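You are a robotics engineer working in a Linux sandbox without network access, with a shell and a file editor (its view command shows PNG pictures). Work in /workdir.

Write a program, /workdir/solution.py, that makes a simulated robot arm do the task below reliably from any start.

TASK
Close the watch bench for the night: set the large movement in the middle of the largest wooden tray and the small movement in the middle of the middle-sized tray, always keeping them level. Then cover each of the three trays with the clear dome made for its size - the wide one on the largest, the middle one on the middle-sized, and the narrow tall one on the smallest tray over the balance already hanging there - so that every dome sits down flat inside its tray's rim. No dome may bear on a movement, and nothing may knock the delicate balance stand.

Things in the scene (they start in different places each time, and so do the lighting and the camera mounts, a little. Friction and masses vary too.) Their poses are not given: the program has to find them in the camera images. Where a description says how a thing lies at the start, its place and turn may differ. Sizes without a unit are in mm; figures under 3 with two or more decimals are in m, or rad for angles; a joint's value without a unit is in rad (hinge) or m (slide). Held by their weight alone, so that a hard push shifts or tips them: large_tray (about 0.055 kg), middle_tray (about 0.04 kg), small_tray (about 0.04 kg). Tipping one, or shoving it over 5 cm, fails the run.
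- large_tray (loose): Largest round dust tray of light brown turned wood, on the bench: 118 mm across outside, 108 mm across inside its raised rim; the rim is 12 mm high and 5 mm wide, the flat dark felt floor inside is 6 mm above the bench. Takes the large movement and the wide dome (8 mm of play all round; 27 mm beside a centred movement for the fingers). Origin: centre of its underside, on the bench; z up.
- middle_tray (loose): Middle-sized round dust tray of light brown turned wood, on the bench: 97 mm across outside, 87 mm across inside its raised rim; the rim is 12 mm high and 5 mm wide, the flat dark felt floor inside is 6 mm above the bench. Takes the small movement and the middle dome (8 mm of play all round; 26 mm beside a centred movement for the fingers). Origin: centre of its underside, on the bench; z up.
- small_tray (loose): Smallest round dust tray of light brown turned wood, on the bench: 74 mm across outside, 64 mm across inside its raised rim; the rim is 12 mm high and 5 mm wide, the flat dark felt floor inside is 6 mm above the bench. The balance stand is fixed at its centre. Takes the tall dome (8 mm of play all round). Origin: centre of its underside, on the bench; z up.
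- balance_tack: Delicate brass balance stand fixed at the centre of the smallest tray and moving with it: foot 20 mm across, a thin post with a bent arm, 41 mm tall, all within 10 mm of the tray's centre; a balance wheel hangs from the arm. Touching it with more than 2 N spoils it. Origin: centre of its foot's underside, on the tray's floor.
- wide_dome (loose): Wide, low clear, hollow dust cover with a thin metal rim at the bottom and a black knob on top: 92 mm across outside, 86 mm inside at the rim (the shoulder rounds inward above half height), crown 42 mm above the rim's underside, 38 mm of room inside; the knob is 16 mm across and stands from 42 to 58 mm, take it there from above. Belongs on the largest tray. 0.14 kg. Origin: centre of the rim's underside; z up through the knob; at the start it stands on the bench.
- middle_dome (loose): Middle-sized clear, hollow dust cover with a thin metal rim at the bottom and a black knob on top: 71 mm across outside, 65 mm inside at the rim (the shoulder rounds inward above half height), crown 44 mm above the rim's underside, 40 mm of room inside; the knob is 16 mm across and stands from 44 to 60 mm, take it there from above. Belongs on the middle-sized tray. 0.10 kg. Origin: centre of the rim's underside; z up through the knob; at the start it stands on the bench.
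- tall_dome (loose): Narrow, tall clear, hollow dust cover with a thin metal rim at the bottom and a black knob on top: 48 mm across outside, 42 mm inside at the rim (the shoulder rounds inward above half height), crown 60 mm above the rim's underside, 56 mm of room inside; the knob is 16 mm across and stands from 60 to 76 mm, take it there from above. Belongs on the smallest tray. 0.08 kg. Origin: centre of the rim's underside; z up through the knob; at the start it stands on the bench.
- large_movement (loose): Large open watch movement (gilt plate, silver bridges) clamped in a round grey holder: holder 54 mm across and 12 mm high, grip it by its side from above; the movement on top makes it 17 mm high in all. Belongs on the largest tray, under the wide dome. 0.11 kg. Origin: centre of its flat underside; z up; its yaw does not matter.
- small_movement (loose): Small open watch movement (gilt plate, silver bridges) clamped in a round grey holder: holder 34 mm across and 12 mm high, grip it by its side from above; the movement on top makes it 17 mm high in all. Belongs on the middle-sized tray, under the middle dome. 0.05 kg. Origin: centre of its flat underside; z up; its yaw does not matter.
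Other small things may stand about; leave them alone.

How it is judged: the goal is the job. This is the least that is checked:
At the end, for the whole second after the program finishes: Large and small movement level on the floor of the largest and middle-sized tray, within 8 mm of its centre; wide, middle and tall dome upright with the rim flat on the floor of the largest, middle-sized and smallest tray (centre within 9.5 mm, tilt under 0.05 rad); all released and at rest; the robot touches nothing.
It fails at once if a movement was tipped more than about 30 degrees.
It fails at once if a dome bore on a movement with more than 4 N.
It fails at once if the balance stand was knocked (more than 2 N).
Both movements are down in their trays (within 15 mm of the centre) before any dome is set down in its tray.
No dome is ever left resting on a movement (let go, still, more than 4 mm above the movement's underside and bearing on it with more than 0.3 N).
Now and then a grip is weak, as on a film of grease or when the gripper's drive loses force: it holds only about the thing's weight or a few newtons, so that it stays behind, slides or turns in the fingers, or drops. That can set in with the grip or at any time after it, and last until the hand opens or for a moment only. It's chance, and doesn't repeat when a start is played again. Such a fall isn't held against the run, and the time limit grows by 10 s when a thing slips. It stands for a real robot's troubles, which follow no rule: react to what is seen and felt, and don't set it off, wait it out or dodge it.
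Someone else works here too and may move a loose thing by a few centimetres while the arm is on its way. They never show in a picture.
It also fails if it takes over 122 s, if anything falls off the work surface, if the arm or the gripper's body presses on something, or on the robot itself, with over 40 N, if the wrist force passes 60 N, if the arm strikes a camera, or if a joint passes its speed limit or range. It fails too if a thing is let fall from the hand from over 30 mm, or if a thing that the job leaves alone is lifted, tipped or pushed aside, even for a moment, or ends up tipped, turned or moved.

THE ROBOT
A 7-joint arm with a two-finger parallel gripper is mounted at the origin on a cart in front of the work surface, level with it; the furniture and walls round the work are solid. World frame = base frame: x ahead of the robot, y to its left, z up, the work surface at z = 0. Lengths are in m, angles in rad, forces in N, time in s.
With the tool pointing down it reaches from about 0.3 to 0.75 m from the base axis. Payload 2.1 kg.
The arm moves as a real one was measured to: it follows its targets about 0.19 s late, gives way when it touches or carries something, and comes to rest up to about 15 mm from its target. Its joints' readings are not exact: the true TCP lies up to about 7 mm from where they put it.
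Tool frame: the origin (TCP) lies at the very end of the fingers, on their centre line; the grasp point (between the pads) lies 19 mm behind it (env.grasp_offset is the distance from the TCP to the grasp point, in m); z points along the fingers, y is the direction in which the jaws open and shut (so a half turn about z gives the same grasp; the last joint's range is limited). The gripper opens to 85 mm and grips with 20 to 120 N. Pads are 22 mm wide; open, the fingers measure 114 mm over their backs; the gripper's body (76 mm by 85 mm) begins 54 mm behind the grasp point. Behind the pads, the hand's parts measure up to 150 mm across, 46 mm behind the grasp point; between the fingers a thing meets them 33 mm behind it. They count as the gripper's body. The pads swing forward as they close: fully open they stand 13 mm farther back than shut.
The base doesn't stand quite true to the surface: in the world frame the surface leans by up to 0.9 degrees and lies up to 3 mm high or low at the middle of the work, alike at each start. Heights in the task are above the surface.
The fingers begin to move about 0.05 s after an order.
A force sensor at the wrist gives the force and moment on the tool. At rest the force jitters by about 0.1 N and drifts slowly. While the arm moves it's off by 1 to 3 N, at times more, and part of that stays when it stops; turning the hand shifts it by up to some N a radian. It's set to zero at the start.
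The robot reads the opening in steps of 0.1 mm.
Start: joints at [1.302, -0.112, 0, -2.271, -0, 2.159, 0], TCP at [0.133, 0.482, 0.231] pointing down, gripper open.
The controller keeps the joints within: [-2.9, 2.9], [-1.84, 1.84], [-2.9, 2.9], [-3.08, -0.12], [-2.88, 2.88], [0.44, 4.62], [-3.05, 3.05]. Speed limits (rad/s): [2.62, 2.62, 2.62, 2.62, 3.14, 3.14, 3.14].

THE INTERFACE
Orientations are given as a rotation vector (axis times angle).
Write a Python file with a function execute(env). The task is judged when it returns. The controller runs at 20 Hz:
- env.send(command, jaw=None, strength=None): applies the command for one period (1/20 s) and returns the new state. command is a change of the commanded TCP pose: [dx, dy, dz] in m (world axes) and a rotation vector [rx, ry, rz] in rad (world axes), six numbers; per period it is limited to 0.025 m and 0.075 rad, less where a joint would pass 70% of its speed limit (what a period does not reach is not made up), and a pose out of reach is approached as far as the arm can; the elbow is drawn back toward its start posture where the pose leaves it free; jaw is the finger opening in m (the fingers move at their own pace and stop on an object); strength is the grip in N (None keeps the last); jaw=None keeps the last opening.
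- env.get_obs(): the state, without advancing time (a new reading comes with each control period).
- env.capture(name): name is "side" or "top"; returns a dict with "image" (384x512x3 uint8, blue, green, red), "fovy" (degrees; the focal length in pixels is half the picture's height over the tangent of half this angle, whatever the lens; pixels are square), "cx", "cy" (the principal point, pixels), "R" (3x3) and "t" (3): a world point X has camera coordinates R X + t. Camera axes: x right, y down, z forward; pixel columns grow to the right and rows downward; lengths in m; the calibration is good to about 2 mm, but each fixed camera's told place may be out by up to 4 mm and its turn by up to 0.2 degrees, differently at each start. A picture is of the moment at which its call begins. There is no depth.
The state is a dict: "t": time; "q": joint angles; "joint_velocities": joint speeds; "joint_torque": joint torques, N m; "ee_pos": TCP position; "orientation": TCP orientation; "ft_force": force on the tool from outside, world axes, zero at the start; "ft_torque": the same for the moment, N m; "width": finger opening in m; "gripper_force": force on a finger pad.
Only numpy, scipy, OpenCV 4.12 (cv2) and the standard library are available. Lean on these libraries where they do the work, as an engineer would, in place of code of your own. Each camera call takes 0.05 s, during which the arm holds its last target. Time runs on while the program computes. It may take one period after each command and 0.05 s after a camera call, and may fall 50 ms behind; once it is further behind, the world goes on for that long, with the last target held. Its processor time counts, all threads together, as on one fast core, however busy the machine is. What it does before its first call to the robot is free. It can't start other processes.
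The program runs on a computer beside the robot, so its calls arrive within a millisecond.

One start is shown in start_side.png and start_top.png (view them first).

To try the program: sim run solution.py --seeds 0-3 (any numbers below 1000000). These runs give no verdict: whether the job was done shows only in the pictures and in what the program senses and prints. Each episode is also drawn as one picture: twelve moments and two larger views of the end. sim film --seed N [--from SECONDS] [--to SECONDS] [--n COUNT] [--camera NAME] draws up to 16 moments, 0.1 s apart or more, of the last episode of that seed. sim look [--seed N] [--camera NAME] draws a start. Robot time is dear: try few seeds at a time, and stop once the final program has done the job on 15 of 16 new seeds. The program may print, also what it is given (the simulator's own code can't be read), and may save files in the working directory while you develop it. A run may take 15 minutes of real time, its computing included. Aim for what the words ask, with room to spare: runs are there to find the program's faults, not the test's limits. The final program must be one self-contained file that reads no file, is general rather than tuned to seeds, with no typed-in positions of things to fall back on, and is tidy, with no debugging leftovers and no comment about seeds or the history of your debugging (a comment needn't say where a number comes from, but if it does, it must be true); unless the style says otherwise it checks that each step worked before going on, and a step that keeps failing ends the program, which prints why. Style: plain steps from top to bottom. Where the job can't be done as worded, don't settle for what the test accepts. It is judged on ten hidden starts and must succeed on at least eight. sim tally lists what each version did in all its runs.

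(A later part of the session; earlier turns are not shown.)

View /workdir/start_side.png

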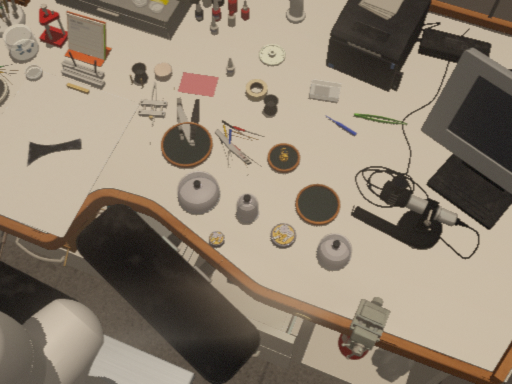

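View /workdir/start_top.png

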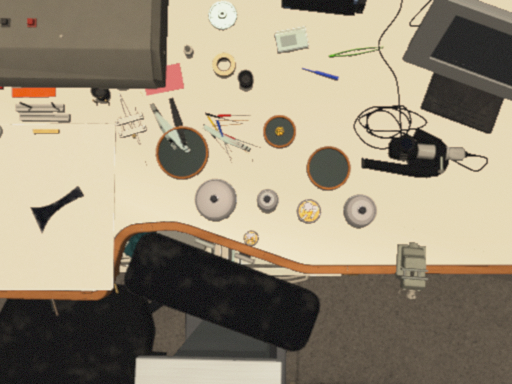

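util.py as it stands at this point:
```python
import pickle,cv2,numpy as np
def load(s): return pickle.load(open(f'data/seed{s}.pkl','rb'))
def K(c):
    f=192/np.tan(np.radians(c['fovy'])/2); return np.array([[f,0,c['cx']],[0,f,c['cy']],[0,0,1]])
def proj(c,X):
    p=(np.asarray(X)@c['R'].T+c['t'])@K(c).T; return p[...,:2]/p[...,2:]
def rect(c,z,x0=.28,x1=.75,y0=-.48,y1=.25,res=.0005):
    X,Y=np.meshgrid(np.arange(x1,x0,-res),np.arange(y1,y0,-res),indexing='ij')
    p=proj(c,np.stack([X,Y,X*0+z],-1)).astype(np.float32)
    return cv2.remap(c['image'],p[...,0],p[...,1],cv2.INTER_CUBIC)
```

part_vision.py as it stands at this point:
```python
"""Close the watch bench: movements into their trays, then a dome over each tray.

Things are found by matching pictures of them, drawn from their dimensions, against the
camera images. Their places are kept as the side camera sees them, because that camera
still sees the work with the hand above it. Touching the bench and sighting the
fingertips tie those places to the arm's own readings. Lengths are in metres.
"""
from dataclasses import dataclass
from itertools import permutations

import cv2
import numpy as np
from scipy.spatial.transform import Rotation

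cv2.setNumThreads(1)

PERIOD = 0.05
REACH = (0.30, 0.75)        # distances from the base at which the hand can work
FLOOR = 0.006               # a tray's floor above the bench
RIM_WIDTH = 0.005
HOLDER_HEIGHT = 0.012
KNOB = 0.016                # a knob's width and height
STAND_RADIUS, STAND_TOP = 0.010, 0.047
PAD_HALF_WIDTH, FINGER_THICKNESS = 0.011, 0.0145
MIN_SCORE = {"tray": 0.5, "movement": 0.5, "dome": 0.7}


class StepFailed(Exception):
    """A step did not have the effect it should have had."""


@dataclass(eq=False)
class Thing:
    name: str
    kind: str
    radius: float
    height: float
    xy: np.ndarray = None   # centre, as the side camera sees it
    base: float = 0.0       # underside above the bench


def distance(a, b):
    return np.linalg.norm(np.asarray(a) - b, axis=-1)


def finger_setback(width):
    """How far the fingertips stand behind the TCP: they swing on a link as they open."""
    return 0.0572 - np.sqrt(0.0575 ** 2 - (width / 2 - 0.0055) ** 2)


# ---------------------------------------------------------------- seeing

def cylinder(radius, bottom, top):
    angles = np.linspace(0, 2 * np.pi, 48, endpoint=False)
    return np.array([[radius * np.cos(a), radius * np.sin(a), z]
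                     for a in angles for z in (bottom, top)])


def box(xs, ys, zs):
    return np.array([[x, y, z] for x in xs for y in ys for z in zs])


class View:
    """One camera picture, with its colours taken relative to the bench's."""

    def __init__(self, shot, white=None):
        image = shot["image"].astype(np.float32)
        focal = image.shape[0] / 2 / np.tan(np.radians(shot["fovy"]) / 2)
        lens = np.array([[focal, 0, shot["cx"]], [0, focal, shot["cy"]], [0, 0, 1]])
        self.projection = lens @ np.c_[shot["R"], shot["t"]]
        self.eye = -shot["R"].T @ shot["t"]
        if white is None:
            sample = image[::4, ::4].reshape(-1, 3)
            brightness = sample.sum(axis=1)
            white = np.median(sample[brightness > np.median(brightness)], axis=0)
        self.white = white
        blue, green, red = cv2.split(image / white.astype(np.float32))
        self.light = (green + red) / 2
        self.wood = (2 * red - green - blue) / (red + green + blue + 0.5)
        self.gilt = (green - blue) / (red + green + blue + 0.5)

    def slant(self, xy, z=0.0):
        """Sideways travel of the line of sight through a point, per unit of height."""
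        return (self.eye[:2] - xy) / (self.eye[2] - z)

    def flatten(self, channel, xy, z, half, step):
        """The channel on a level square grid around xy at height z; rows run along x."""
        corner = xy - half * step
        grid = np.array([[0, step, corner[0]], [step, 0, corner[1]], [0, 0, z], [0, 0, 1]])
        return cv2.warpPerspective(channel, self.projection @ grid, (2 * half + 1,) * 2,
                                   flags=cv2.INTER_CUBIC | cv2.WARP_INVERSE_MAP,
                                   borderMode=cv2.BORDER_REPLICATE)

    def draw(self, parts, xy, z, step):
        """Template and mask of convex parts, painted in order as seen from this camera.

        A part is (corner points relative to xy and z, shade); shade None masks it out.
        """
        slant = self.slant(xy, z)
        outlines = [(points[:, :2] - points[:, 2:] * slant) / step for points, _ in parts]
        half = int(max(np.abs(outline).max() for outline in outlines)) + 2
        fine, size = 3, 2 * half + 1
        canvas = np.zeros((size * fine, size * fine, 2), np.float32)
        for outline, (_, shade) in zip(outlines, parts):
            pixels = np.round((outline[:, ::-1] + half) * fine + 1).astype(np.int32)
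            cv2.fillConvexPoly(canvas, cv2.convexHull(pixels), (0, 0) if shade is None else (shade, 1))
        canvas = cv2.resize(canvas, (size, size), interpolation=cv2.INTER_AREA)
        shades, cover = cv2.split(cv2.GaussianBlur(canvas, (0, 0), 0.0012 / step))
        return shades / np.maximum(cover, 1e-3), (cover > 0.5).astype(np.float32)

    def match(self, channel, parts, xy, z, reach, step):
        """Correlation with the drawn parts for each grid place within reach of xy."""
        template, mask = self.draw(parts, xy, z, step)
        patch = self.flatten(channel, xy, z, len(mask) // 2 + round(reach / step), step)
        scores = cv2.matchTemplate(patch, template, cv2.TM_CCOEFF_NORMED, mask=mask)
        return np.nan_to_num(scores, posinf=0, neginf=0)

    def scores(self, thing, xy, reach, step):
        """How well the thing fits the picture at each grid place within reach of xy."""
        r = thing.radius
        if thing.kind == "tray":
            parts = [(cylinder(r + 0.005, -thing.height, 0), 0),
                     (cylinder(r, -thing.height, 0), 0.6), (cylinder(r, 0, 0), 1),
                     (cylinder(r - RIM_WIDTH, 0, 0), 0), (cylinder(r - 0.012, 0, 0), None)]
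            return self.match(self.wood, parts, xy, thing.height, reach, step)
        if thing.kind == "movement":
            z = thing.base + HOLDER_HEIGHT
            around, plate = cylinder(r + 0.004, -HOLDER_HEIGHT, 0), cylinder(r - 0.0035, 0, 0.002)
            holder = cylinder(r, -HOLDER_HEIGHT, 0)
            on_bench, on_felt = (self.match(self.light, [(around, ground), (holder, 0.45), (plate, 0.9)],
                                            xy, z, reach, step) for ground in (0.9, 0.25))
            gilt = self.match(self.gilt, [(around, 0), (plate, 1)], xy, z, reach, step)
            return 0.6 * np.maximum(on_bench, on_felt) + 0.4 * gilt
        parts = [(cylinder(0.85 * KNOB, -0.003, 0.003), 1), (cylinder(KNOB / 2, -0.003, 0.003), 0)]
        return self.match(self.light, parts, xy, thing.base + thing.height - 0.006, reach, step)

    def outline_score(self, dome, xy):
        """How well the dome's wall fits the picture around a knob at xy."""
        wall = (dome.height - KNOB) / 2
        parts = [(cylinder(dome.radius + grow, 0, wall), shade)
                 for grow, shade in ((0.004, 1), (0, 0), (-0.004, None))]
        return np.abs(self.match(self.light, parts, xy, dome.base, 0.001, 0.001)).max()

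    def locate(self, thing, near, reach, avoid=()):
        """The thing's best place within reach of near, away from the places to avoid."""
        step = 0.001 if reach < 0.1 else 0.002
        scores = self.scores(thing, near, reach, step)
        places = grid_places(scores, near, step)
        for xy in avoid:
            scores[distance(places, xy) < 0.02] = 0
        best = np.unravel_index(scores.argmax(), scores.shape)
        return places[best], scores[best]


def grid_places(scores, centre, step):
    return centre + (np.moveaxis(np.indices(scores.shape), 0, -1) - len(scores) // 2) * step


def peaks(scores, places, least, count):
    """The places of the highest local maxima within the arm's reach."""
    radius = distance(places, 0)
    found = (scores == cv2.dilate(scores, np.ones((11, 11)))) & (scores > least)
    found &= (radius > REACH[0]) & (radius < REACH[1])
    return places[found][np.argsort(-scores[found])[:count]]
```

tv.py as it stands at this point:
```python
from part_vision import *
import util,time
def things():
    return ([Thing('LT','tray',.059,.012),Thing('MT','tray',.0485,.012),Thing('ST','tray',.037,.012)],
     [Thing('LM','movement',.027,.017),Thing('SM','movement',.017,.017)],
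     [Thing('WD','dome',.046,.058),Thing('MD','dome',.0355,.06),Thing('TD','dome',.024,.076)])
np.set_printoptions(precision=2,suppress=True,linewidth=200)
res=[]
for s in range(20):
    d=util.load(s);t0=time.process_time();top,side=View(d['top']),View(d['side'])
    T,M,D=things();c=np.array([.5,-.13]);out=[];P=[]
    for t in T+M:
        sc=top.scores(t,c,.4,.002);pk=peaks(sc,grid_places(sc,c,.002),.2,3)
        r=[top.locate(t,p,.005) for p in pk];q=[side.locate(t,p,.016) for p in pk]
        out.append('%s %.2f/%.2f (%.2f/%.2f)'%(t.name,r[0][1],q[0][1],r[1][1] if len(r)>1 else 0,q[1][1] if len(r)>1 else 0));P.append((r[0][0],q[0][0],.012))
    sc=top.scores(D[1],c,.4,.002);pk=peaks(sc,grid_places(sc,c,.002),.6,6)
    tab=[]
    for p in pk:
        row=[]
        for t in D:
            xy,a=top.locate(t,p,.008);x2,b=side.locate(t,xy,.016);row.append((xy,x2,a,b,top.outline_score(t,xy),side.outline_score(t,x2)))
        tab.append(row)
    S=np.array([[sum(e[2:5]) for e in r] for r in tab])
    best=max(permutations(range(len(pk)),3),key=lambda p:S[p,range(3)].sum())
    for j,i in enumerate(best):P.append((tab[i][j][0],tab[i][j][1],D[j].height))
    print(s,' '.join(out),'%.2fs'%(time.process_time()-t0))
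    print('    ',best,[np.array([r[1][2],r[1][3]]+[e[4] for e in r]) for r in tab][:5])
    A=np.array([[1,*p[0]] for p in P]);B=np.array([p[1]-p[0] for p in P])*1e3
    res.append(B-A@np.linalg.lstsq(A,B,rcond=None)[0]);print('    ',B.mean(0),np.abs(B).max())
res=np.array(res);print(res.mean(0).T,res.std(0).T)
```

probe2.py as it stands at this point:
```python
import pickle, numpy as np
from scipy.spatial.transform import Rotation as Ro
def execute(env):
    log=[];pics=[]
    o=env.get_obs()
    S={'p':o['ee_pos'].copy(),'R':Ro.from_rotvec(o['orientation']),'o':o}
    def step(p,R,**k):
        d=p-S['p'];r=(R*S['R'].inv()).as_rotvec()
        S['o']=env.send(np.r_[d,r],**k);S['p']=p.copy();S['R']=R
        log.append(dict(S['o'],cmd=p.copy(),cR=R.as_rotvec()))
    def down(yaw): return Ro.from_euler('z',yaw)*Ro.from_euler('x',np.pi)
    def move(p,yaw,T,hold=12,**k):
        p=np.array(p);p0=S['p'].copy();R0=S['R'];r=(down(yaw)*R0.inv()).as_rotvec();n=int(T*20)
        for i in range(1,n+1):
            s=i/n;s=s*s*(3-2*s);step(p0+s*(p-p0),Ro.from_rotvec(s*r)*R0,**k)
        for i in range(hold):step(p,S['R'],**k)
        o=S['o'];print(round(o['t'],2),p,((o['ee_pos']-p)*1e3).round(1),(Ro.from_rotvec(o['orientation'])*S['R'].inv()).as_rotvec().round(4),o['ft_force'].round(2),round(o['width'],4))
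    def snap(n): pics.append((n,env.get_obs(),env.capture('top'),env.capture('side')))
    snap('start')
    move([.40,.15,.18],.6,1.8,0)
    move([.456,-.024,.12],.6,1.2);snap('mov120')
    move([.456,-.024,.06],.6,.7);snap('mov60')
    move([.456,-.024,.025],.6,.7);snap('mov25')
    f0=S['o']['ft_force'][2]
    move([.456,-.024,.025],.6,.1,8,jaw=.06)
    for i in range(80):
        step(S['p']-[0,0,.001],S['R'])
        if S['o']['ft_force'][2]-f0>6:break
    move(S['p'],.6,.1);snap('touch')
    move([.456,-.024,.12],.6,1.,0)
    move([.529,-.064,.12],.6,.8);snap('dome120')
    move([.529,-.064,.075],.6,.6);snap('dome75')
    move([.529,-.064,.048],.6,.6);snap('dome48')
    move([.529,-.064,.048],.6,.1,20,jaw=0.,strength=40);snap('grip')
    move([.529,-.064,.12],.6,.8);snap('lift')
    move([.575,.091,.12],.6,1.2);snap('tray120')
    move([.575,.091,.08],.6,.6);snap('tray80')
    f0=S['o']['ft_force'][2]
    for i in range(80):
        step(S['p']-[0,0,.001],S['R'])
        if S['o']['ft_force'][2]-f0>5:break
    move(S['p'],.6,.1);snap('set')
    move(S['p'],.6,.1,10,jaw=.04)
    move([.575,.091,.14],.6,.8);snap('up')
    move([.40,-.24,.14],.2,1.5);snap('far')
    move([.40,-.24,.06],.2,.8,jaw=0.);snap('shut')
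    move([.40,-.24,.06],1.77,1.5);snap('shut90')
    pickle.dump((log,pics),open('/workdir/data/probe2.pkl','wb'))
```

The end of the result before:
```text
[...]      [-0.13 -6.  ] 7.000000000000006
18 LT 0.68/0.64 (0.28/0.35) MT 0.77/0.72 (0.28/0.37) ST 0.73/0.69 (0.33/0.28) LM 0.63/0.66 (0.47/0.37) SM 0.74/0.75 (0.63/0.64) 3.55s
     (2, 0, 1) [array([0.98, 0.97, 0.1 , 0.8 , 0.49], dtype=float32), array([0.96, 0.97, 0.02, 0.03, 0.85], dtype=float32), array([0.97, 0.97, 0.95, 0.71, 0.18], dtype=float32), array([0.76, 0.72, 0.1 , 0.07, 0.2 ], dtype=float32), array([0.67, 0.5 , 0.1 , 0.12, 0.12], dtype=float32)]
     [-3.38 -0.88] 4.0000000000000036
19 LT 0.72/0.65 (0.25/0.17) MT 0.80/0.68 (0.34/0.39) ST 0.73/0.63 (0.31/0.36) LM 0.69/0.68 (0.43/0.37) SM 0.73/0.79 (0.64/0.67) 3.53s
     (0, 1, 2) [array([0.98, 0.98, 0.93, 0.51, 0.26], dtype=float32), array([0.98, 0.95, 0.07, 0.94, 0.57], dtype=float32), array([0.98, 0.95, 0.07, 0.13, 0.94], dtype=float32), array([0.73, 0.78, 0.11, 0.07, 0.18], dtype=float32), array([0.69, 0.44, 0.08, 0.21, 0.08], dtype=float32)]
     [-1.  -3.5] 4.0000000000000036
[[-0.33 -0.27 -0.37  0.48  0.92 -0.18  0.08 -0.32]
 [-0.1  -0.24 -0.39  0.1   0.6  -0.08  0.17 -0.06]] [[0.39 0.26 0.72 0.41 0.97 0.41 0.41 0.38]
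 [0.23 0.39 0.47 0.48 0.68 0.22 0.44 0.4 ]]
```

```bash
cd /workdir; python3 - <<'E'
from part_vision import *
import util,cProfile,pstats
d=util.load(11);top=View(d['top'])
c=np.array([.5,-.13])
def f():
    for t in [Thing('LT','tray',.059,.012),Thing('LM','movement',.027,.017),Thing('WD','dome',.046,.058)]:
        top.scores(t,c,.4,.002)
def g():
    View(d['side'],top.white)
    for t in [Thing('LT','tray',.059,.012),Thing('LM','movement',.027,.017),Thing('WD','dome',.046,.058)]:
        top.locate(t,c,.045)
for h in 'fg':
    cProfile.run(h+'()','/tmp/p');pstats.Stats('/tmp/p').sort_stats('tottime').print_stats(5)
E
```

```text
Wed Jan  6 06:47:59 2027    /tmp/p

         513 function calls in 0.751 seconds

   Ordered by: internal time
   List reduced from 58 to 5 due to restriction <5>

   ncalls  tottime  percall  cumtime  percall filename:lineno(function)
        5    0.724    0.145    0.724    0.145 {matchTemplate}
        5    0.017    0.003    0.017    0.003 {warpPerspective}
       10    0.002    0.000    0.003    0.000 /workdir/part_vision.py:53(cylinder)


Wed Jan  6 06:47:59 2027    /tmp/p

         646 function calls in 0.152 seconds

   Ordered by: internal time
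   List reduced from 77 to 5 due to restriction <5>

   ncalls  tottime  percall  cumtime  percall filename:lineno(function)
        5    0.135    0.027    0.135    0.027 {matchTemplate}
        1    0.003    0.003    0.005    0.005 /workdir/part_vision.py:66(__init__)
        5    0.003    0.001    0.003    0.001 {warpPerspective}
       10    0.003    0.000    0.003    0.000 /workdir/part_vision.py:53(cylinder)
        6    0.002    0.000    0.002    0.000 {split}
```

```bash
cd /workdir; python3 - <<'E'
s=open('part_vision.py').read()
a=s.index('    def match(');b=s.index('    def scores(')
s=s[:a]+'''    def match(self, channel, parts, xy, z, reach, step):
        """Correlation with the drawn parts for each grid place within reach of xy."""
        template, mask = self.draw(parts, xy, z, step)
        patch = self.flatten(channel, xy, z, len(mask) // 2 + round(reach / step), step)
        weights = mask / mask.sum()
        template -= (template * weights).sum()
        template /= np.sqrt((template ** 2 * weights).sum())
        variance = correlate(patch ** 2, weights) - correlate(patch, weights) ** 2
        return correlate(patch, template * weights) / np.sqrt(np.abs(variance) + NOISE ** 2)

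'''+s[b:]
a=s.index('    def outline_score(')
s=s[:a]+'''    def outline_score(self, dome, xy):
        """The share of the dome's outline, around a knob at xy, that shows as an edge."""
        half, radius = 60, round(dome.radius * 1000)
        patch = self.flatten(self.light, xy, dome.base + 0.010, half, 0.001)
        polar = cv2.warpPolar(patch, (half, 72), (half, half), half, cv2.INTER_LINEAR)
        edges = np.abs(polar[:, 3:] - polar[:, :-3])[:, radius - 4:radius + 2].max(axis=1)
        return np.clip(edges / 0.1, 0, 1).mean()

    def locate(self, thing, near, reach, avoid=()):
        """The thing's best place within reach of near, and its score.

        avoid lists (centre, radius) of circles in which it cannot be.
        """
        scores = self.scores(thing, near, reach, FINE)
        places = grid_places(scores, near, FINE)
        for xy, radius in avoid:
            scores[distance(places, xy) < radius] = 0
        return summit(scores, places)

    def locate_hand(self, empty, tcp, yaw, width):
        """Where the open fingers are seen to be, level with tcp, and the score of that fit.

        empty is a view without the arm; where it is as dark as a finger nothing is learnt.
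        """
        turn = Rotation.from_euler("z", yaw)
        inner, tip = width / 2, finger_setback(width)
        clear, fingers = [], []
        for side in (-1, 1):
            def block(half_width, near, far, bottom, top):
                return turn.apply(box((-half_width, half_width), (side * (inner + near), side * (inner + far)),
                                      (tip + bottom, tip + top)))
            clear.append((block(PAD_HALF_WIDTH, -0.008, FINGER_THICKNESS + 0.007, -0.016, 0.010), -1))
            fingers.append((block(PAD_HALF_WIDTH, 0, 0.008, 0, 0.030), 1))
            fingers.append((block(0.007, 0.008, FINGER_THICKNESS, 0.002, 0.030), 1))
        template, mask = self.draw(clear + fingers, tcp[:2], tcp[2], FINE)
        template *= mask / mask.sum()
        half = len(mask) // 2 + round(0.020 / FINE)
        light, behind = (view.flatten(view.light, tcp[:2], tcp[2], half, FINE) for view in (self, empty))
        dark = np.clip((FINGER_SHADE + behind - 2 * light) / np.maximum(behind - FINGER_SHADE, 0.2), -1, 1)
        scores = correlate(dark * (behind > FINGER_SHADE + 0.2), template)
        return summit(scores, grid_places(scores, tcp[:2], FINE))


def correlate(patch, template):
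    return cv2.matchTemplate(patch.astype(np.float32), template, cv2.TM_CCORR)


def grid_places(scores, centre, step):
    return centre + (np.moveaxis(np.indices(scores.shape), 0, -1) - len(scores) // 2) * step


def summit(scores, places):
    """The place of the highest score, to a fraction of a grid step, and that score."""
    i, j = np.unravel_index(scores.argmax(), scores.shape)
    if not (0 < i < len(scores) - 1 and 0 < j < len(scores) - 1):
        return places[i, j], 0.0
    before, after = scores[[i - 1, i], [j, j - 1]], scores[[i + 1, i], [j, j + 1]]
    shift = (after - before) / (2 * (2 * scores[i, j] - before - after) + 1e-9)
    return places[i, j] + shift * FINE, float(scores[i, j])


def peaks(scores, places, least, count):
    """The places of the highest local maxima within the arm's reach."""
    radius = distance(places, 0)
    found = (scores == cv2.dilate(scores, np.ones((9, 9)))) & (scores > least)
    found &= (radius > REACH[0]) & (radius < REACH[1])
    return places[found][np.argsort(-scores[found])[:count]]

'''
s=s.replace('MIN_SCORE =','''COARSE, FINE = 0.003, 0.0015     # grid steps for searching the bench and for measuring
NOISE = 0.02                # picture contrast that counts as none, the bench being 1
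FINGER_SHADE = 0.35         # the fingers' brightness, the bench being 1
MIN_SCORE =''')
open('part_vision.py','w').write(s)
t=open('tv.py').read().replace('.002','COARSE').replace("np.array([r[1][2],r[1][3]]+[e[4] for e in r])","np.array([r[1][2],r[1][3]]+[e[4] for e in r],float)").replace("][:5])","][:4])").replace(";print('    ',B.mean(0),np.abs(B).max())","").replace('top.locate(t,p,.005)','top.locate(t,p,.006)').replace('top.locate(t,p,.008)','top.locate(t,p,.009)').replace('.016)','.018)')
open('tv.py','w').write(t)
E
python3 tv.py; python3 - <<'E'
from part_vision import *
import util,pickle
np.set_printoptions(precision=1,suppress=True)
log,pics=pickle.load(open('data/probe2.pkl','rb'))
e=View(pics[0][3])
for n,o,_,c in pics[1:]:
    v=View(c,e.white);R=Rotation.from_rotvec(o['orientation']).as_matrix();yaw=np.arctan2(R[1,0],R[0,0])
    xy,s=v.locate_hand(e,o['ee_pos'],yaw,o['width']);print(n,(xy-o['ee_pos'][:2])*1e3,round(s,2))
E
```

```text
0 LT 0.80/0.65 (0.20/0.21) MT 0.74/0.65 (0.27/0.25) ST 0.76/0.64 (0.29/0.29) LM 0.61/0.63 (0.33/0.35) SM 0.73/0.76 (0.61/0.64) 0.89s
     (1, 0, 2) [array([0.96, 0.96, 0.25, 1.  , 0.7 ]), array([0.98, 0.95, 1.  , 0.71, 0.12]), array([0.96, 0.94, 0.15, 0.28, 0.94]), array([0.74, 0.5 , 0.62, 0.44, 0.4 ])]
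1 LT 0.72/0.65 (0.00/0.35) MT 0.76/0.67 (0.27/0.25) ST 0.75/0.65 (0.29/0.29) LM 0.60/0.61 (0.34/0.00) SM 0.70/0.75 (0.57/0.62) 0.80s
     (1, 0, 2) [array([0.97, 0.95, 0.36, 1.  , 0.68]), array([0.96, 0.96, 1.  , 0.79, 0.09]), array([0.9 , 0.94, 0.05, 0.28, 0.97]), array([0.72, 0.75, 0.6 , 0.39, 0.42])]
2 LT 0.73/0.63 (0.23/0.31) MT 0.74/0.70 (0.28/0.25) ST 0.80/0.71 (0.29/0.29) LM 0.64/0.68 (0.36/0.32) SM 0.73/0.74 (0.56/0.62) 0.82s
     (1, 0, 2) [array([0.95, 0.92, 0.32, 1.  , 0.64]), array([0.98, 0.95, 0.9 , 0.66, 0.08]), array([0.96, 0.91, 0.31, 0.2 , 0.95]), array([0.69, 0.72, 0.49, 0.5 , 0.48])]
3 LT 0.78/0.66 (0.22/0.00) MT 0.81/0.71 (0.25/0.35) ST 0.79/0.64 (0.29/0.28) LM 0.62/0.60 (0.33/0.33) SM 0.69/0.77 (0.57/0.62) 0.83s
     (2, 0, 1) [array([0.96, 0.93, 0.07, 1.  , 0.89]), array([0.96, 0.92, 0.08, 0.06, 1.  ]), array([0.96, 0.92, 1.  , 0.77, 0.29]), array([0.76, 0.73, 0.64, 0.43, 0.45])]
4 LT 0.65/0.68 (0.21/0.17) MT 0.67/0.71 (0.32/0.40) ST 0.73/0.75 (0.25/0.00) LM 0.70/0.72 (0.40/0.00) SM 0.71/0.75 (0.69/0.69) 0.81s
     (0, 1, 2) [array([0.95, 0.95, 1.  , 0.65, 0.09]), array([0.95, 0.92, 0.07, 1.  , 0.54]), array([0.97, 0.91, 0.1 , 0.07, 1.  ]), array([0.71, 0.74, 0.64, 0.47, 0.47])]
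5 LT 0.66/0.67 (0.00/0.00) MT 0.67/0.64 (0.00/0.39) ST 0.71/0.69 (0.31/0.38) LM 0.68/0.71 (0.36/0.33) SM 0.68/0.74 (0.68/0.70) 0.74s
     (2, 0, 1) [array([0.98, 0.94, 0.28, 1.  , 0.52]), array([0.94, 0.91, 0.19, 0.07, 1.  ]), array([0.97, 0.97, 1.  , 0.76, 0.09]), array([0.71, 0.  , 0.61, 0.42, 0.43])]
6 LT 0.80/0.70 (0.21/0.25) MT 0.82/0.67 (0.30/0.38) ST 0.83/0.72 (0.00/0.37) LM 0.69/0.74 (0.36/0.00) SM 0.65/0.71 (0.64/0.71) 0.77s
     (1, 0, 2) [array([0.97, 0.93, 0.17, 0.99, 0.46]), array([0.97, 0.96, 1.  , 0.71, 0.1 ]), array([0.96, 0.92, 0.24, 0.31, 1.  ]), array([0.74, 0.73, 0.61, 0.46, 0.45])]
7 LT 0.74/0.69 (0.22/0.15) MT 0.72/0.78 (0.00/0.37) ST 0.74/0.76 (0.00/0.37) LM 0.71/0.68 (0.37/0.33) SM 0.71/0.70 (0.68/0.68) 0.81s
     (2, 1, 0) [array([0.97, 0.91, 0.09, 0.09, 1.  ]), array([0.97, 0.94, 0.09, 1.  , 0.46]), array([0.97, 0.97, 1.  , 0.75, 0.25]), array([0.72, 0.  , 0.65, 0.45, 0.47])]
8 LT 0.68/0.72 (0.22/0.18) MT 0.75/0.76 (0.32/0.39) ST 0.75/0.75 (0.49/0.35) LM 0.60/0.69 (0.38/0.33) SM 0.66/0.71 (0.59/0.66) 0.75s
     (0, 1, 2) [array([0.97, 0.94, 1.  , 0.6 , 0.09]), array([0.96, 0.93, 0.05, 1.  , 0.14]), array([0.89, 0.93, 0.05, 0.06, 1.  ]), array([0.7 , 0.76, 0.59, 0.44, 0.45])]
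9 LT 0.75/0.74 (0.22/0.19) MT 0.75/0.72 (0.00/0.39) ST 0.77/0.74 (0.00/0.36) LM 0.69/0.70 (0.39/0.34) SM 0.71/0.70 (0.59/0.68) 0.80s
     (0, 2, 1) [array([0.96, 0.94, 1.  , 0.75, 0.13]), array([0.95, 0.88, 0.3 , 0.55, 1.  ]), array([0.97, 0.9 , 0.23, 1.  , 0.49]), array([0.71, 0.49, 0.62, 0.49, 0.52])]
10 LT 0.79/0.71 (0.23/0.16) MT 0.75/0.69 (0.31/0.40) ST 0.76/0.69 (0.00/0.38) LM 0.63/0.57 (0.35/0.18) SM 0.72/0.73 (0.57/0.57) 0.77s
     (1, 0, 2) [array([0.97, 0.96, 0.06, 1.  , 0.65]), array([0.98, 0.96, 1.  , 0.74, 0.17]), array([0.94, 0.93, 0.06, 0.05, 1.  ]), array([0.72, 0.  , 0.57, 0.4 , 0.39])]
11 LT 0.67/0.73 (0.22/0.10) MT 0.76/0.79 (0.27/0.23) ST 0.73/0.77 (0.29/0.27) LM 0.61/0.62 (0.35/0.31) SM 0.74/0.67 (0.55/0.63) 0.80s
     (1, 0, 2) [array([0.97, 0.91, 0.23, 0.98, 0.54]), array([0.97, 0.94, 0.9 , 0.7 , 0.12]), array([0.91, 0.94, 0.14, 0.22, 0.98]), array([0.71, 0.72, 0.66, 0.5 , 0.46])]
12 LT 0.72/0.63 (0.20/0.17) MT 0.73/0.66 (0.28/0.25) ST 0.74/0.64 (0.26/0.36) LM 0.68/0.70 (0.38/0.32) SM 0.70/0.77 (0.61/0.68) 0.78s
     (1, 0, 2) [array([0.96, 0.92, 0.06, 1.  , 0.47]), array([0.95, 0.91, 0.98, 0.71, 0.1 ]), array([0.88, 0.92, 0.05, 0.22, 1.  ]), array([0.71, 0.  , 0.59, 0.43, 0.42])]
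13 LT 0.80/0.67 (0.00/0.33) MT 0.81/0.69 (0.29/0.37) ST 0.81/0.65 (0.28/0.29) LM 0.68/0.67 (0.36/0.33) SM 0.68/0.77 (0.64/0.65) 0.75s
     (1, 0, 2) [array([0.98, 0.95, 0.12, 1.  , 0.74]), array([0.96, 0.95, 1.  , 0.68, 0.16]), array([0.94, 0.96, 0.17, 0.21, 1.  ]), array([0.71, 0.  , 0.6 , 0.4 , 0.46])]
14 LT 0.74/0.62 (0.00/0.34) MT 0.75/0.65 (0.26/0.26) ST 0.74/0.64 (0.25/0.24) LM 0.62/0.59 (0.35/0.33) SM 0.76/0.74 (0.59/0.60) 0.80s
     (1, 0, 2) [array([0.97, 0.96, 0.34, 1.  , 0.71]), array([0.97, 0.96, 0.97, 0.7 , 0.22]), array([0.94, 0.94, 0.23, 0.34, 1.  ]), array([0.7 , 0.71, 0.61, 0.45, 0.47])]
15 LT 0.76/0.62 (0.22/0.16) MT 0.80/0.64 (0.30/0.37) ST 0.81/0.68 (0.30/0.37) LM 0.68/0.74 (0.37/0.34) SM 0.65/0.77 (0.61/0.70) 0.78s
     (1, 0, 2) [array([0.97, 0.93, 0.16, 1.  , 0.53]), array([0.97, 0.95, 1.  , 0.68, 0.09]), array([0.84, 0.91, 0.2 , 0.35, 0.99]), array([0.7 , 0.  , 0.57, 0.41, 0.43])]
16 LT 0.73/0.68 (0.22/0.15) MT 0.75/0.72 (0.30/0.38) ST 0.76/0.71 (0.29/0.36) LM 0.71/0.71 (0.36/0.33) SM 0.71/0.72 (0.65/0.70) 0.77s
     (1, 0, 2) [array([0.97, 0.92, 0.16, 1.  , 0.56]), array([0.97, 0.96, 1.  , 0.69, 0.09]), array([0.92, 0.91, 0.32, 0.47, 0.98]), array([0.69, 0.76, 0.59, 0.43, 0.38])]
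17 LT 0.74/0.65 (0.23/0.32) MT 0.77/0.71 (0.30/0.38) ST 0.79/0.73 (0.29/0.29) LM 0.63/0.68 (0.41/0.33) SM 0.70/0.72 (0.59/0.64) 0.73s
     (0, 1, 2) [array([0.97, 0.93, 1.  , 0.65, 0.11]), array([0.98, 0.94, 0.11, 1.  , 0.49]), array([0.88, 0.93, 0.09, 0.14, 1.  ]), array([0.7 , 0.7 , 0.64, 0.43, 0.46])]
18 LT 0.66/0.61 (0.24/0.28) MT 0.75/0.69 (0.27/0.26) ST 0.72/0.69 (0.26/0.22) LM 0.57/0.62 (0.36/0.32) SM 0.72/0.73 (0.59/0.61) 0.80s
     (2, 0, 1) [array([0.97, 0.97, 0.35, 1.  , 0.7 ]), array([0.94, 0.96, 0.07, 0.08, 1.  ]), array([0.96, 0.96, 1.  , 0.88, 0.1 ]), array([0.75, 0.  , 0.64, 0.47, 0.48])]
19 LT 0.70/0.64 (0.22/0.15) MT 0.77/0.66 (0.28/0.35) ST 0.72/0.62 (0.31/0.36) LM 0.64/0.64 (0.36/0.32) SM 0.71/0.77 (0.60/0.64) 0.78s
     (0, 1, 2) [array([0.97, 0.97, 1.  , 0.73, 0.12]), array([0.97, 0.94, 0.23, 0.99, 0.53]), array([0.96, 0.93, 0.08, 0.08, 1.  ]), array([0.72, 0.78, 0.61, 0.41, 0.47])]
[[-0.25 -0.39 -0.45  0.52  1.05 -0.29  0.08 -0.27]
 [-0.13 -0.24 -0.3   0.26  0.56 -0.09  0.03 -0.08]] [[0.26 0.26 0.42 0.28 0.86 0.27 0.43 0.29]
 [0.16 0.2  0.22 0.24 0.42 0.2  0.3  0.24]]
mov120 [0.7 6. ] 0.73
mov60 [-0.   5.1] 0.7
mov25 [-0.1  4.6] 0.69
touch [-0.6  3.6] 0.63
dome120 [2.2 6.8] 0.72
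dome75 [1.8 6.2] 0.72
dome48 [1.8 6. ] 0.71
grip [3.3 5.4] 0.52
lift [1.9 6.4] 0.53
tray120 [1.6 6.4] 0.54
tray80 [13.5 14.9] 0.33
set [19.5 19.5] 0.0
up [1.6 7.6] 0.74
far [2.6 6.4] 0.7
shut [2.7 6.8] 0.71
shut90 [-11.1   3.1] 0.63
```

```bash
cd /workdir; sed -i '/^from itertools/d' part_vision.py; cat > part_task.py <<'E'

class Field:
    """A quantity that varies gently over the bench: a plane fitted to its measurements."""

    def __init__(self, size):
        self.rows = [[1e-3, 0, 0], [0, 0.07, 0], [0, 0, 0.07]]   # flat until shown otherwise
        self.values = [np.zeros(size)] * 3

    def add(self, xy, value):
        self.rows.append([1, *xy])
        self.values.append(np.atleast_1d(value))

    def at(self, xy):
        plane = np.linalg.lstsq(np.array(self.rows), np.array(self.values), rcond=None)[0]
        return np.squeeze(np.r_[1, xy] @ plane)


class Bench:
    """What is known of the things on the bench, and of where the arm finds them."""

    def __init__(self, env):
        self.env = env
        self.trays = [Thing("large tray", "tray", 0.059, 0.012),
                      Thing("middle tray", "tray", 0.0485, 0.012),
                      Thing("small tray", "tray", 0.037, 0.012)]
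        self.movements = [Thing("large movement", "movement", 0.027, 0.017),
                          Thing("small movement", "movement", 0.017, 0.017)]
        self.domes = [Thing("wide dome", "dome", 0.046, 0.058),
                      Thing("middle dome", "dome", 0.0355, 0.060),
                      Thing("tall dome", "dome", 0.024, 0.076)]
        self.things = self.trays + self.movements + self.domes
        self.surface = Field(1)     # the arm's z reading with the TCP on the bench
        self.offset = Field(2)      # where the side camera sees the TCP, less the arm's reading
        self.empty = None           # the latest side view without the arm

    def level(self, xy):
        return float(self.surface.at(xy))

    def aim(self, xy):
        """The arm's x and y readings that put the TCP over a place seen at xy."""
        return xy + self.empty.slant(xy) * self.level(xy) - self.offset.at(xy)

    def covered(self, movement):
        return any(dome.xy is not None and movement.xy is not None
                   and distance(dome.xy, movement.xy) < dome.radius - 0.010 for dome in self.domes)

    def taken(self, thing):
        """Circles in which a match for the thing would be something else."""
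        if thing.kind == "tray":
            return []
        circles = [(other.xy, other.radius + 0.005) for other in self.things
                   if other.kind == thing.kind and other is not thing and other.xy is not None]
        if thing.kind == "movement":
            circles.append((self.trays[-1].xy, 1.5 * STAND_RADIUS))
        return circles

    def track(self, view, thing, near, reach):
        """Update the thing's place if it is seen within reach of near; say whether it was."""
        xy, score = view.locate(thing, near, reach, self.taken(thing))
        if score < MIN_SCORE[thing.kind]:
            return False
        in_tray = thing.kind != "tray" and any(distance(xy, tray.xy) < tray.radius for tray in self.trays)
        base = FLOOR if in_tray else 0.0
        thing.xy, thing.base = xy + view.slant(xy) * (base - thing.base), base
        return True

    def search(self, top, side, thing):
        """Look for the thing over the whole bench; both cameras must see it."""
        middle = top.eye[:2]
        scores = top.scores(thing, middle, 0.42, COARSE)
        candidates = []
        for near in peaks(scores, grid_places(scores, middle, COARSE), 0.35, 6):
            xy, top_score = top.locate(thing, near, 0.009)
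            seen, side_score = side.locate(thing, xy, 0.021, self.taken(thing))
            if min(top_score, side_score) >= MIN_SCORE[thing.kind]:
                outline = top.outline_score(thing, xy) if thing.kind == "dome" else 0
                candidates.append((top_score + side_score + outline, *seen))
        return bool(candidates) and self.track(side, thing, np.array(max(candidates)[1:]), 0.006)

    def survey(self):
        """Find every thing. The arm must be out of the way."""
        top, side = View(self.env.capture("top")), View(self.env.capture("side"))
        self.empty = side
        lost = [thing for thing in self.things if thing.xy is None
                or not (thing.kind == "movement" and self.covered(thing) or self.track(side, thing, thing.xy, 0.012))]
        for thing in lost:
            thing.xy, thing.base = None, 0.0
        for thing in lost:
            if not self.search(top, side, thing):
                raise StepFailed(f"the {thing.name} is not to be seen standing on the bench")

    def glance(self):
        return View(self.env.capture("side"), self.empty.white)

    def sight_hand(self, view, arm):
        """Learn the offset between the arm and the side camera, if the fingers show well."""
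        tcp = arm.pose[:3]
        xy, score = view.locate_hand(self.empty, tcp, arm.pose[3], arm.width)
        if score >= MIN_HAND_SCORE:
            self.offset.add(tcp[:2], xy - tcp[:2])

    def facing(self, xy):
        """The yaw at which the side camera looks between the fingers."""
        dx, dy = xy - self.empty.eye[:2]
        return np.arctan2(dy, dx)

    def grasp_yaw(self, thing, width, tip_height):
        """The yaw nearest to facing the camera at which the open hand clears the neighbours."""
        solids = [(self.trays[-1].xy, STAND_RADIUS, STAND_TOP)]
        for other in self.things:
            if other is not thing and distance(other.xy, thing.xy) > other.radius:
                top = other.base + other.height
                solids.append((other.xy, other.radius, top - KNOB * (other.kind == "dome")))
                solids.append((other.xy, KNOB / 2, top))
        # The hand as blocks: height above the fingertips, half width, half length along the jaws.
        blocks = [(0.0, PAD_HALF_WIDTH, width / 2 + FINGER_THICKNESS),
                  (0.030, 0.020, width / 2 + 0.027), (0.050, 0.020, 0.075), (0.060, 0.038, 0.043)]

        def merit(turn):
            into_hand = Rotation.from_euler("z", -self.facing(thing.xy) - turn).as_matrix()[:2, :2]
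            gaps = [distance(np.maximum(np.abs(into_hand @ (xy - thing.xy)) - half_size, 0), 0) - radius
                    for xy, radius, top in solids for rise, *half_size in blocks if top > tip_height + rise]
            return min(gaps + [0.008]) - 0.002 * abs(turn)

        return self.facing(thing.xy) + max(np.radians(np.arange(-90, 91, 6)), key=merit)


# ---------------------------------------------------------------- moving

def pointing_down(yaw):
    return Rotation.from_euler("xz", [np.pi, yaw])


class Arm:
    """Drives the hand, pointing down, through poses (x, y, z, yaw).

    The arm lags and stops short, so its readings are compared with a lagged copy of the
    target and the difference is integrated into a bias on the command.
    """

    def __init__(self, env):
        self.env = env
        self.read(env.get_obs())
        self.home = self.target = self.expected = self.pose
        self.on_the_way = [self.pose] * 2
        self.bias = np.zeros(6)
        self.commanded = self.pose[:3], self.rotation
        self.held_width = None      # the opening at which a thing is held, if one is

    def read(self, state):
        self.rotation = Rotation.from_rotvec(state["orientation"])
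        x_axis = self.rotation.apply([1, 0, 0])
        self.pose = np.r_[state["ee_pos"], np.arctan2(x_axis[1], x_axis[0])]
        self.width, self.pad_force, self.force = state["width"], state["gripper_force"], state["ft_force"]

    def step(self, target, jaw=None, correct=True):
        """One control period toward the target; correct is off while the hand is in contact."""
        self.target = np.array(target, float)
        self.on_the_way.append(self.target)
        self.expected = self.expected + 0.33 * (self.on_the_way.pop(0) - self.expected)
        position = self.target[:3] + self.bias[:3]
        rotation = Rotation.from_rotvec(self.bias[3:]) * pointing_down(self.target[3])
        change = np.r_[position - self.commanded[0], (rotation * self.commanded[1].inv()).as_rotvec()]
        self.commanded = position, rotation
        self.read(self.env.send(change, jaw=jaw, strength=GRIP))
        if correct:
            error = np.r_[self.expected[:3] - self.pose[:3],
                          (pointing_down(self.expected[3]) * self.rotation.inv()).as_rotvec()]
            lag = np.abs(self.target - self.expected)
            slow = np.array([lag[:2].max() < 0.008] * 2 + [lag[2] < 0.008] + [lag[3] < 0.03] * 3)
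            self.bias = np.clip(self.bias + 0.11 * error * slow, -BIAS_LIMIT, BIAS_LIMIT)
        if self.held_width is not None and self.width < self.held_width - 0.004:
            self.held_width = None
            raise StepFailed("it slipped out of the fingers")

    def move(self, xy=None, z=None, yaw=None, speed=0.3, jaw=None):
        """A smooth straight move; what is not given stays as it is."""
        start = self.target
        goal = np.r_[start[:2] if xy is None else xy, start[2] if z is None else z,
                     start[3] if yaw is None else yaw]
        length, turn = distance(goal[:3], start[:3]), abs(goal[3] - start[3])
        duration = max(1.5 * length / speed, np.sqrt(6 * length / ACCELERATION), 1.5 * turn / TURN_RATE)
        for s in np.linspace(0, 1, int(duration / PERIOD) + 2)[1:]:
            self.step(start + (goal - start) * s * s * (3 - 2 * s), jaw)

    def settle(self, tolerance=0.001):
        """Hold the target until the arm has come to rest on it."""
        for _ in range(50):
            before = self.pose
            self.step(self.target)
            if distance(self.pose[:3], self.target[:3]) < tolerance and distance(self.pose[:3], before[:3]) < tolerance / 3:
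                return
        if distance(self.pose[:3], self.target[:3]) > 0.004:
            raise StepFailed("the arm does not reach its target")

    def lower(self, slow_from, limit):
        """Go straight down to limit, creeping below slow_from; say whether something was met."""
        resting_force, pressed, speed = self.force[2], 0, 0.0
        while self.pose[2] > limit + 0.0005 and self.expected[2] > limit + 0.0002:
            astray = distance(self.pose[:2], self.target[:2])
            allowed = np.clip(CREEP + 5 * (self.target[2] - slow_from), CREEP, 0.08)
            speed = min(speed + 0.015, allowed if astray < 0.0025 else CREEP / 2)
            z = max(self.target[2] - speed * PERIOD, limit)
            self.step(np.r_[self.target[:2], z, self.target[3]], correct=not pressed)
            pressed = pressed + 1 if self.force[2] - resting_force > CONTACT_FORCE else 0
            if pressed == 2:
                self.target[2] = self.expected[2] = self.pose[2]
                self.on_the_way = [self.target] * 2
                return True
        return False

    def set_jaw(self, width):
        """Move the fingers and wait until they stop."""
        for periods in range(30):
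            before = self.width
            self.step(self.target, jaw=width, correct=False)
            if periods >= 3 and abs(self.width - before) < 0.0002:
                return

    def release(self, width):
        self.held_width = None
        self.set_jaw(width)


# ---------------------------------------------------------------- the job

def hover_over(arm, bench, thing, height, yaw_at, jaw=None):
    """Bring the TCP to a height over the thing, following it if it has been moved."""
    for _ in range(4):
        before = thing.xy
        arm.move(bench.aim(thing.xy), bench.level(thing.xy) + height, yaw_at(thing.xy), jaw=jaw)
        arm.settle(0.004)
        view = bench.glance()
        if arm.held_width is None:
            bench.sight_hand(view, arm)
        if not bench.track(view, thing, thing.xy, 0.060):
            raise StepFailed(f"the {thing.name} is no longer where it was")
        if distance(thing.xy, before) < 0.008:
            return view
        print(f"the {thing.name} has been moved")
    raise StepFailed(f"the {thing.name} does not stay still")


def confirm_place(bench, thing):
    """A last look from close above, in case the thing has just been moved."""
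    xy, score = bench.glance().locate(thing, thing.xy, 0.045, bench.taken(thing))
    if score >= MIN_SCORE[thing.kind] and distance(xy, thing.xy) > 0.006:
        thing.xy = xy
        raise StepFailed(f"the {thing.name} has been moved")


def pick_up(arm, bench, thing):
    """Grip and lift the thing; return how far its underside hangs below the TCP."""
    is_dome = thing.kind == "dome"
    size = KNOB if is_dome else 2 * thing.radius
    opening = size + 0.026
    grip_height = thing.base + (thing.height - KNOB + 0.003 if is_dome else 0.0)

    view = hover_over(arm, bench, thing, TRAVEL_HEIGHT, bench.facing, jaw=opening)
    for other in bench.movements + bench.domes:
        if other is not thing and distance(other.xy, thing.xy) < 0.16:
            bench.track(view, other, other.xy, 0.012)
    yaw = bench.grasp_yaw(thing, opening, grip_height)
    if abs(yaw - arm.target[3]) > 0.15:
        arm.move(bench.aim(thing.xy), yaw=yaw)
    arm.move(bench.aim(thing.xy), bench.level(thing.xy) + thing.base + thing.height + 0.016, yaw)
    arm.settle(0.0015)
    confirm_place(bench, thing)

    z = bench.level(thing.xy) + grip_height
    if is_dome:
        if arm.lower(z + 0.003, z):
            if arm.pose[2] > z + 0.007:
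                raise StepFailed("the fingers met something on the way down")
            arm.move(z=arm.pose[2] + 0.004)
    else:
        z -= finger_setback(opening)
        if not arm.lower(z + 0.008, z - 0.018) or arm.pose[2] > z + (0.012 if bench.surface.count == 0 else 0.008):
            raise StepFailed("the fingers did not find the surface beside it")
        bench.surface.add(thing.xy, arm.pose[2] + finger_setback(arm.width) - thing.base)
        arm.move(bench.aim(thing.xy), bench.level(thing.xy) + thing.base + 0.002 - finger_setback(size))
    arm.settle(0.0012)

    arm.set_jaw(0.0)
    if abs(arm.width - size) > 0.005:
        raise StepFailed(f"the fingers closed to {arm.width * 1000:.0f} mm, not on it")
    if arm.pad_force < GRIP / 2:
        raise StepFailed("the grip is weak")
    arm.held_width = arm.width
    hang = arm.pose[2] - bench.level(thing.xy) - thing.base
    arm.move(z=bench.level(thing.xy) + CARRY_HEIGHT + hang, speed=0.2)
    return hang


def set_down(arm, bench, thing, tray, hang):
    """Carry the held thing to the middle of the tray, lower it on to the floor and let go."""
    hover_over(arm, bench, tray, CARRY_HEIGHT + hang, bench.facing)
    floor = bench.level(tray.xy) + FLOOR + hang
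    arm.move(bench.aim(tray.xy), floor + 0.055)
    arm.settle()
    confirm_place(bench, tray)

    if not arm.lower(floor + 0.008, floor - 0.015):
        raise StepFailed(f"it did not meet the floor of the {tray.name}")
    print('DBG contact above floor %.1f' % ((arm.pose[2] - floor) * 1e3))
    if thing.kind == "movement":
        bench.surface.add(tray.xy, arm.pose[2] - hang - FLOOR)
    arm.release(arm.width + (0.026 if thing.kind == "dome" else 0.016))
    thing.xy, thing.base = tray.xy, FLOOR
    arm.move(z=bench.level(tray.xy) + TRAVEL_HEIGHT + 0.02, speed=0.2)
    arm.settle(0.004)

    view = bench.glance()
    bench.sight_hand(view, arm)
    if not (bench.track(view, tray, tray.xy, 0.03) and bench.track(view, thing, tray.xy, 0.03)):
        raise StepFailed(f"it is not to be seen in the {tray.name}")
    print(f"{thing.name} set down {distance(thing.xy, tray.xy) * 1000:.1f} mm from the middle of the {tray.name}")


def in_place(thing, tray):
    return distance(thing.xy, tray.xy) < CENTRED


def stand_back(arm, bench):
    """Let go, rise, clear the cameras' view and find everything again."""
    arm.release(min(max(arm.width + 0.016, 0.04), 0.085))
    arm.move(z=max(arm.target[2], TRAVEL_HEIGHT + 0.02), speed=0.2)
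    arm.move(arm.home[:2], arm.home[2], arm.home[3], speed=0.5)
    arm.settle(0.02)
    bench.survey()


def execute(env):
    arm, bench = Arm(env), Bench(env)
    jobs = list(zip(bench.movements, bench.trays)) + list(zip(bench.domes, bench.trays))[::-1]
    try:
        bench.survey()
        for thing, tray in jobs:
            for attempt in range(ATTEMPTS):
                try:
                    hang = pick_up(arm, bench, thing)
                    set_down(arm, bench, thing, tray, hang)
                except StepFailed as trouble:
                    print(f"{thing.name}: {trouble}")
                    stand_back(arm, bench)
                if in_place(thing, tray):
                    break
            else:
                raise StepFailed(f"the {thing.name} is not in place after {ATTEMPTS} attempts")
        stand_back(arm, bench)
        print([(t.name, round(distance(t.xy, y.xy) * 1e3, 1)) for t, y in jobs])
    except StepFailed as trouble:
        print(f"Stopped: {trouble}")
E
python3 - <<'E'
s=open('part_vision.py').read()
s=s.replace('''"dome": 0.7}
''','''"dome": 0.78}
MIN_HAND_SCORE = 0.6

TRAVEL_HEIGHT = 0.115       # the empty hand's TCP above the bench
CARRY_HEIGHT = 0.100        # a carried thing's underside above the bench
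ACCELERATION, TURN_RATE, CREEP = 1.0, 1.2, 0.02
BIAS_LIMIT = np.array([0.025] * 3 + [0.06] * 3)
GRIP, CONTACT_FORCE = 50.0, 2.0     # N
CENTRED = 0.005             # a thing nearer than this to its tray's middle is in place
ATTEMPTS = 4
''')
open('part_vision.py','w').write(s)
s=open('part_task.py').read()
s=s.replace("        self.values = [np.zeros(size)] * 3\n","        self.values = [np.zeros(size)] * 3\n        self.count = 0\n").replace("        self.rows.append([1, *xy])\n","        self.count += 1\n        self.rows.append([1, *xy])\n")
open('part_task.py','w').write(s)
E
cat part_vision.py part_task.py > solution.py
cat > wrap.txt <<'E'

import pickle, builtins
_execute=execute
class Rec:
    def __init__(s,env): s.env=env;s.log=[];s.pics=[];s.t=0
    def get_obs(s): return s.env.get_obs()
    def send(s,c,**k):
        o=s.env.send(c,**k);s.t=o['t'];s.log.append(dict(o,target=ARM[0].target.copy(),bias=ARM[0].bias.copy(),exp=ARM[0].expected.copy()));return o
    def capture(s,n):
        o=s.env.get_obs();c=s.env.capture(n);s.pics.append((n,o,c));return c
ARM=[]
def execute(env):
    r=Rec(env)
    globals()['print']=lambda *a:builtins.print('%.1f'%r.t,*a)
    i0=Arm.__init__
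    def i1(s,e): i0(s,e);ARM.append(s)
    Arm.__init__=i1
    a0=Field.add
    def a1(s,xy,v): print('   field',np.round(xy,2),np.round(np.array(v)*1e3,1),'pred',np.round(s.at(xy)*1e3,1));a0(s,xy,v)
    Field.add=a1
    try:_execute(r)
    finally:
        tag='%06d'%(int(abs(r.pics[0][2]['t'][0])*1e6)%1000000)
        pickle.dump((r.log,r.pics),open('/workdir/data/r%s.pkl'%tag,'wb'));builtins.print('TAG',tag)
E
cat > dev.sh <<'E'
cd /workdir; cat solution.py wrap.txt > dev.py; sim run dev.py --seeds $1 > p.log; cat p.log
python3 - <<'P'
import re,os
for s,tag in re.findall(r'^seed (\d+):.*?TAG (\d+)',open('p.log').read(),re.S|re.M): os.rename(f'data/r{tag}.pkl',f'data/run{s}.pkl')
P
E
bash dev.sh 11
```

```text
seed 11: ran (107.87 s, 0.67 s of it while the program computed)
  peaks (forces smoothed over 0.04 s; joint_speed as a share of its limit): {'wrist_N': 11.37, 'joint_speed': 0.39}
  printed:
    10.2    field [ 0.4  -0.23] -0.4 pred 0.0
    20.7 DBG contact above floor -0.7
    20.7    field [ 0.64 -0.22] -1.1 pred -0.4
    22.2    field [ 0.64 -0.22] [4.3 8.2] pred [0. 0.]
    22.2 large movement set down 7.5 mm from the middle of the large tray
    23.2    field [ 0.63 -0.22] [4.  8.1] pred [4.3 8.2]
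    28.5    field [ 0.64 -0.22] 0.7 pred -1.1
    37.4 DBG contact above floor -2.2
    37.4    field [ 0.64 -0.22] -2.4 pred -0.2
    38.9    field [ 0.64 -0.23] [4.2 8.1] pred [4.1 8.2]
    38.9 large movement set down 2.9 mm from the middle of the large tray
    40.7    field [ 0.46 -0.03] [1.1 6.4] pred [4.1 8.1]
    44.6    field [ 0.46 -0.02] 1.3 pred -0.1
    54.9 DBG contact above floor -0.3
    54.9    field [0.58 0.09] 1.5 pred 1.7
    56.4    field [0.58 0.09] [1.6 7.8] pred [1.3 6.5]
    56.4 small movement set down 1.8 mm from the middle of the middle tray
    59.7    field [ 0.47 -0.41] [3.8 6.9] pred [3.9 6.7]
    71.0 DBG contact above floor -0.4
    72.3    field [ 0.48 -0.31] [3.5 7. ] pred [3.3 6.9]
    72.3 tall dome set down 3.1 mm from the middle of the small tray
    74.2    field [ 0.53 -0.07] [2.9 7.2] pred [2.2 7.3]
    85.4 DBG contact above floor 0.4
    86.8    field [0.58 0.09] [1.5 7.8] pred [1.8 7.6]
    86.8 middle dome set down 0.8 mm from the middle of the middle tray
    88.7    field [ 0.52 -0.16] [3.3 6.9] pred [2.7 7.2]
    101.8 DBG contact above floor 0.8
    103.2    field [ 0.64 -0.23] [4.3 8. ] pred [4.2 8.1]
    103.2 wide dome set down 1.5 mm from the middle of the large tray
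    106.3 [('large movement', np.float64(1.5)), ('small movement', np.float64(1.0)), ('tall dome', np.float64(3.1)), ('middle dome', np.float64(0.8)), ('wide dome', np.float64(1.4))]
    TAG 136204
seed 11 drawn, picture: /workdir/pics/film_22_11.png
1 run
```

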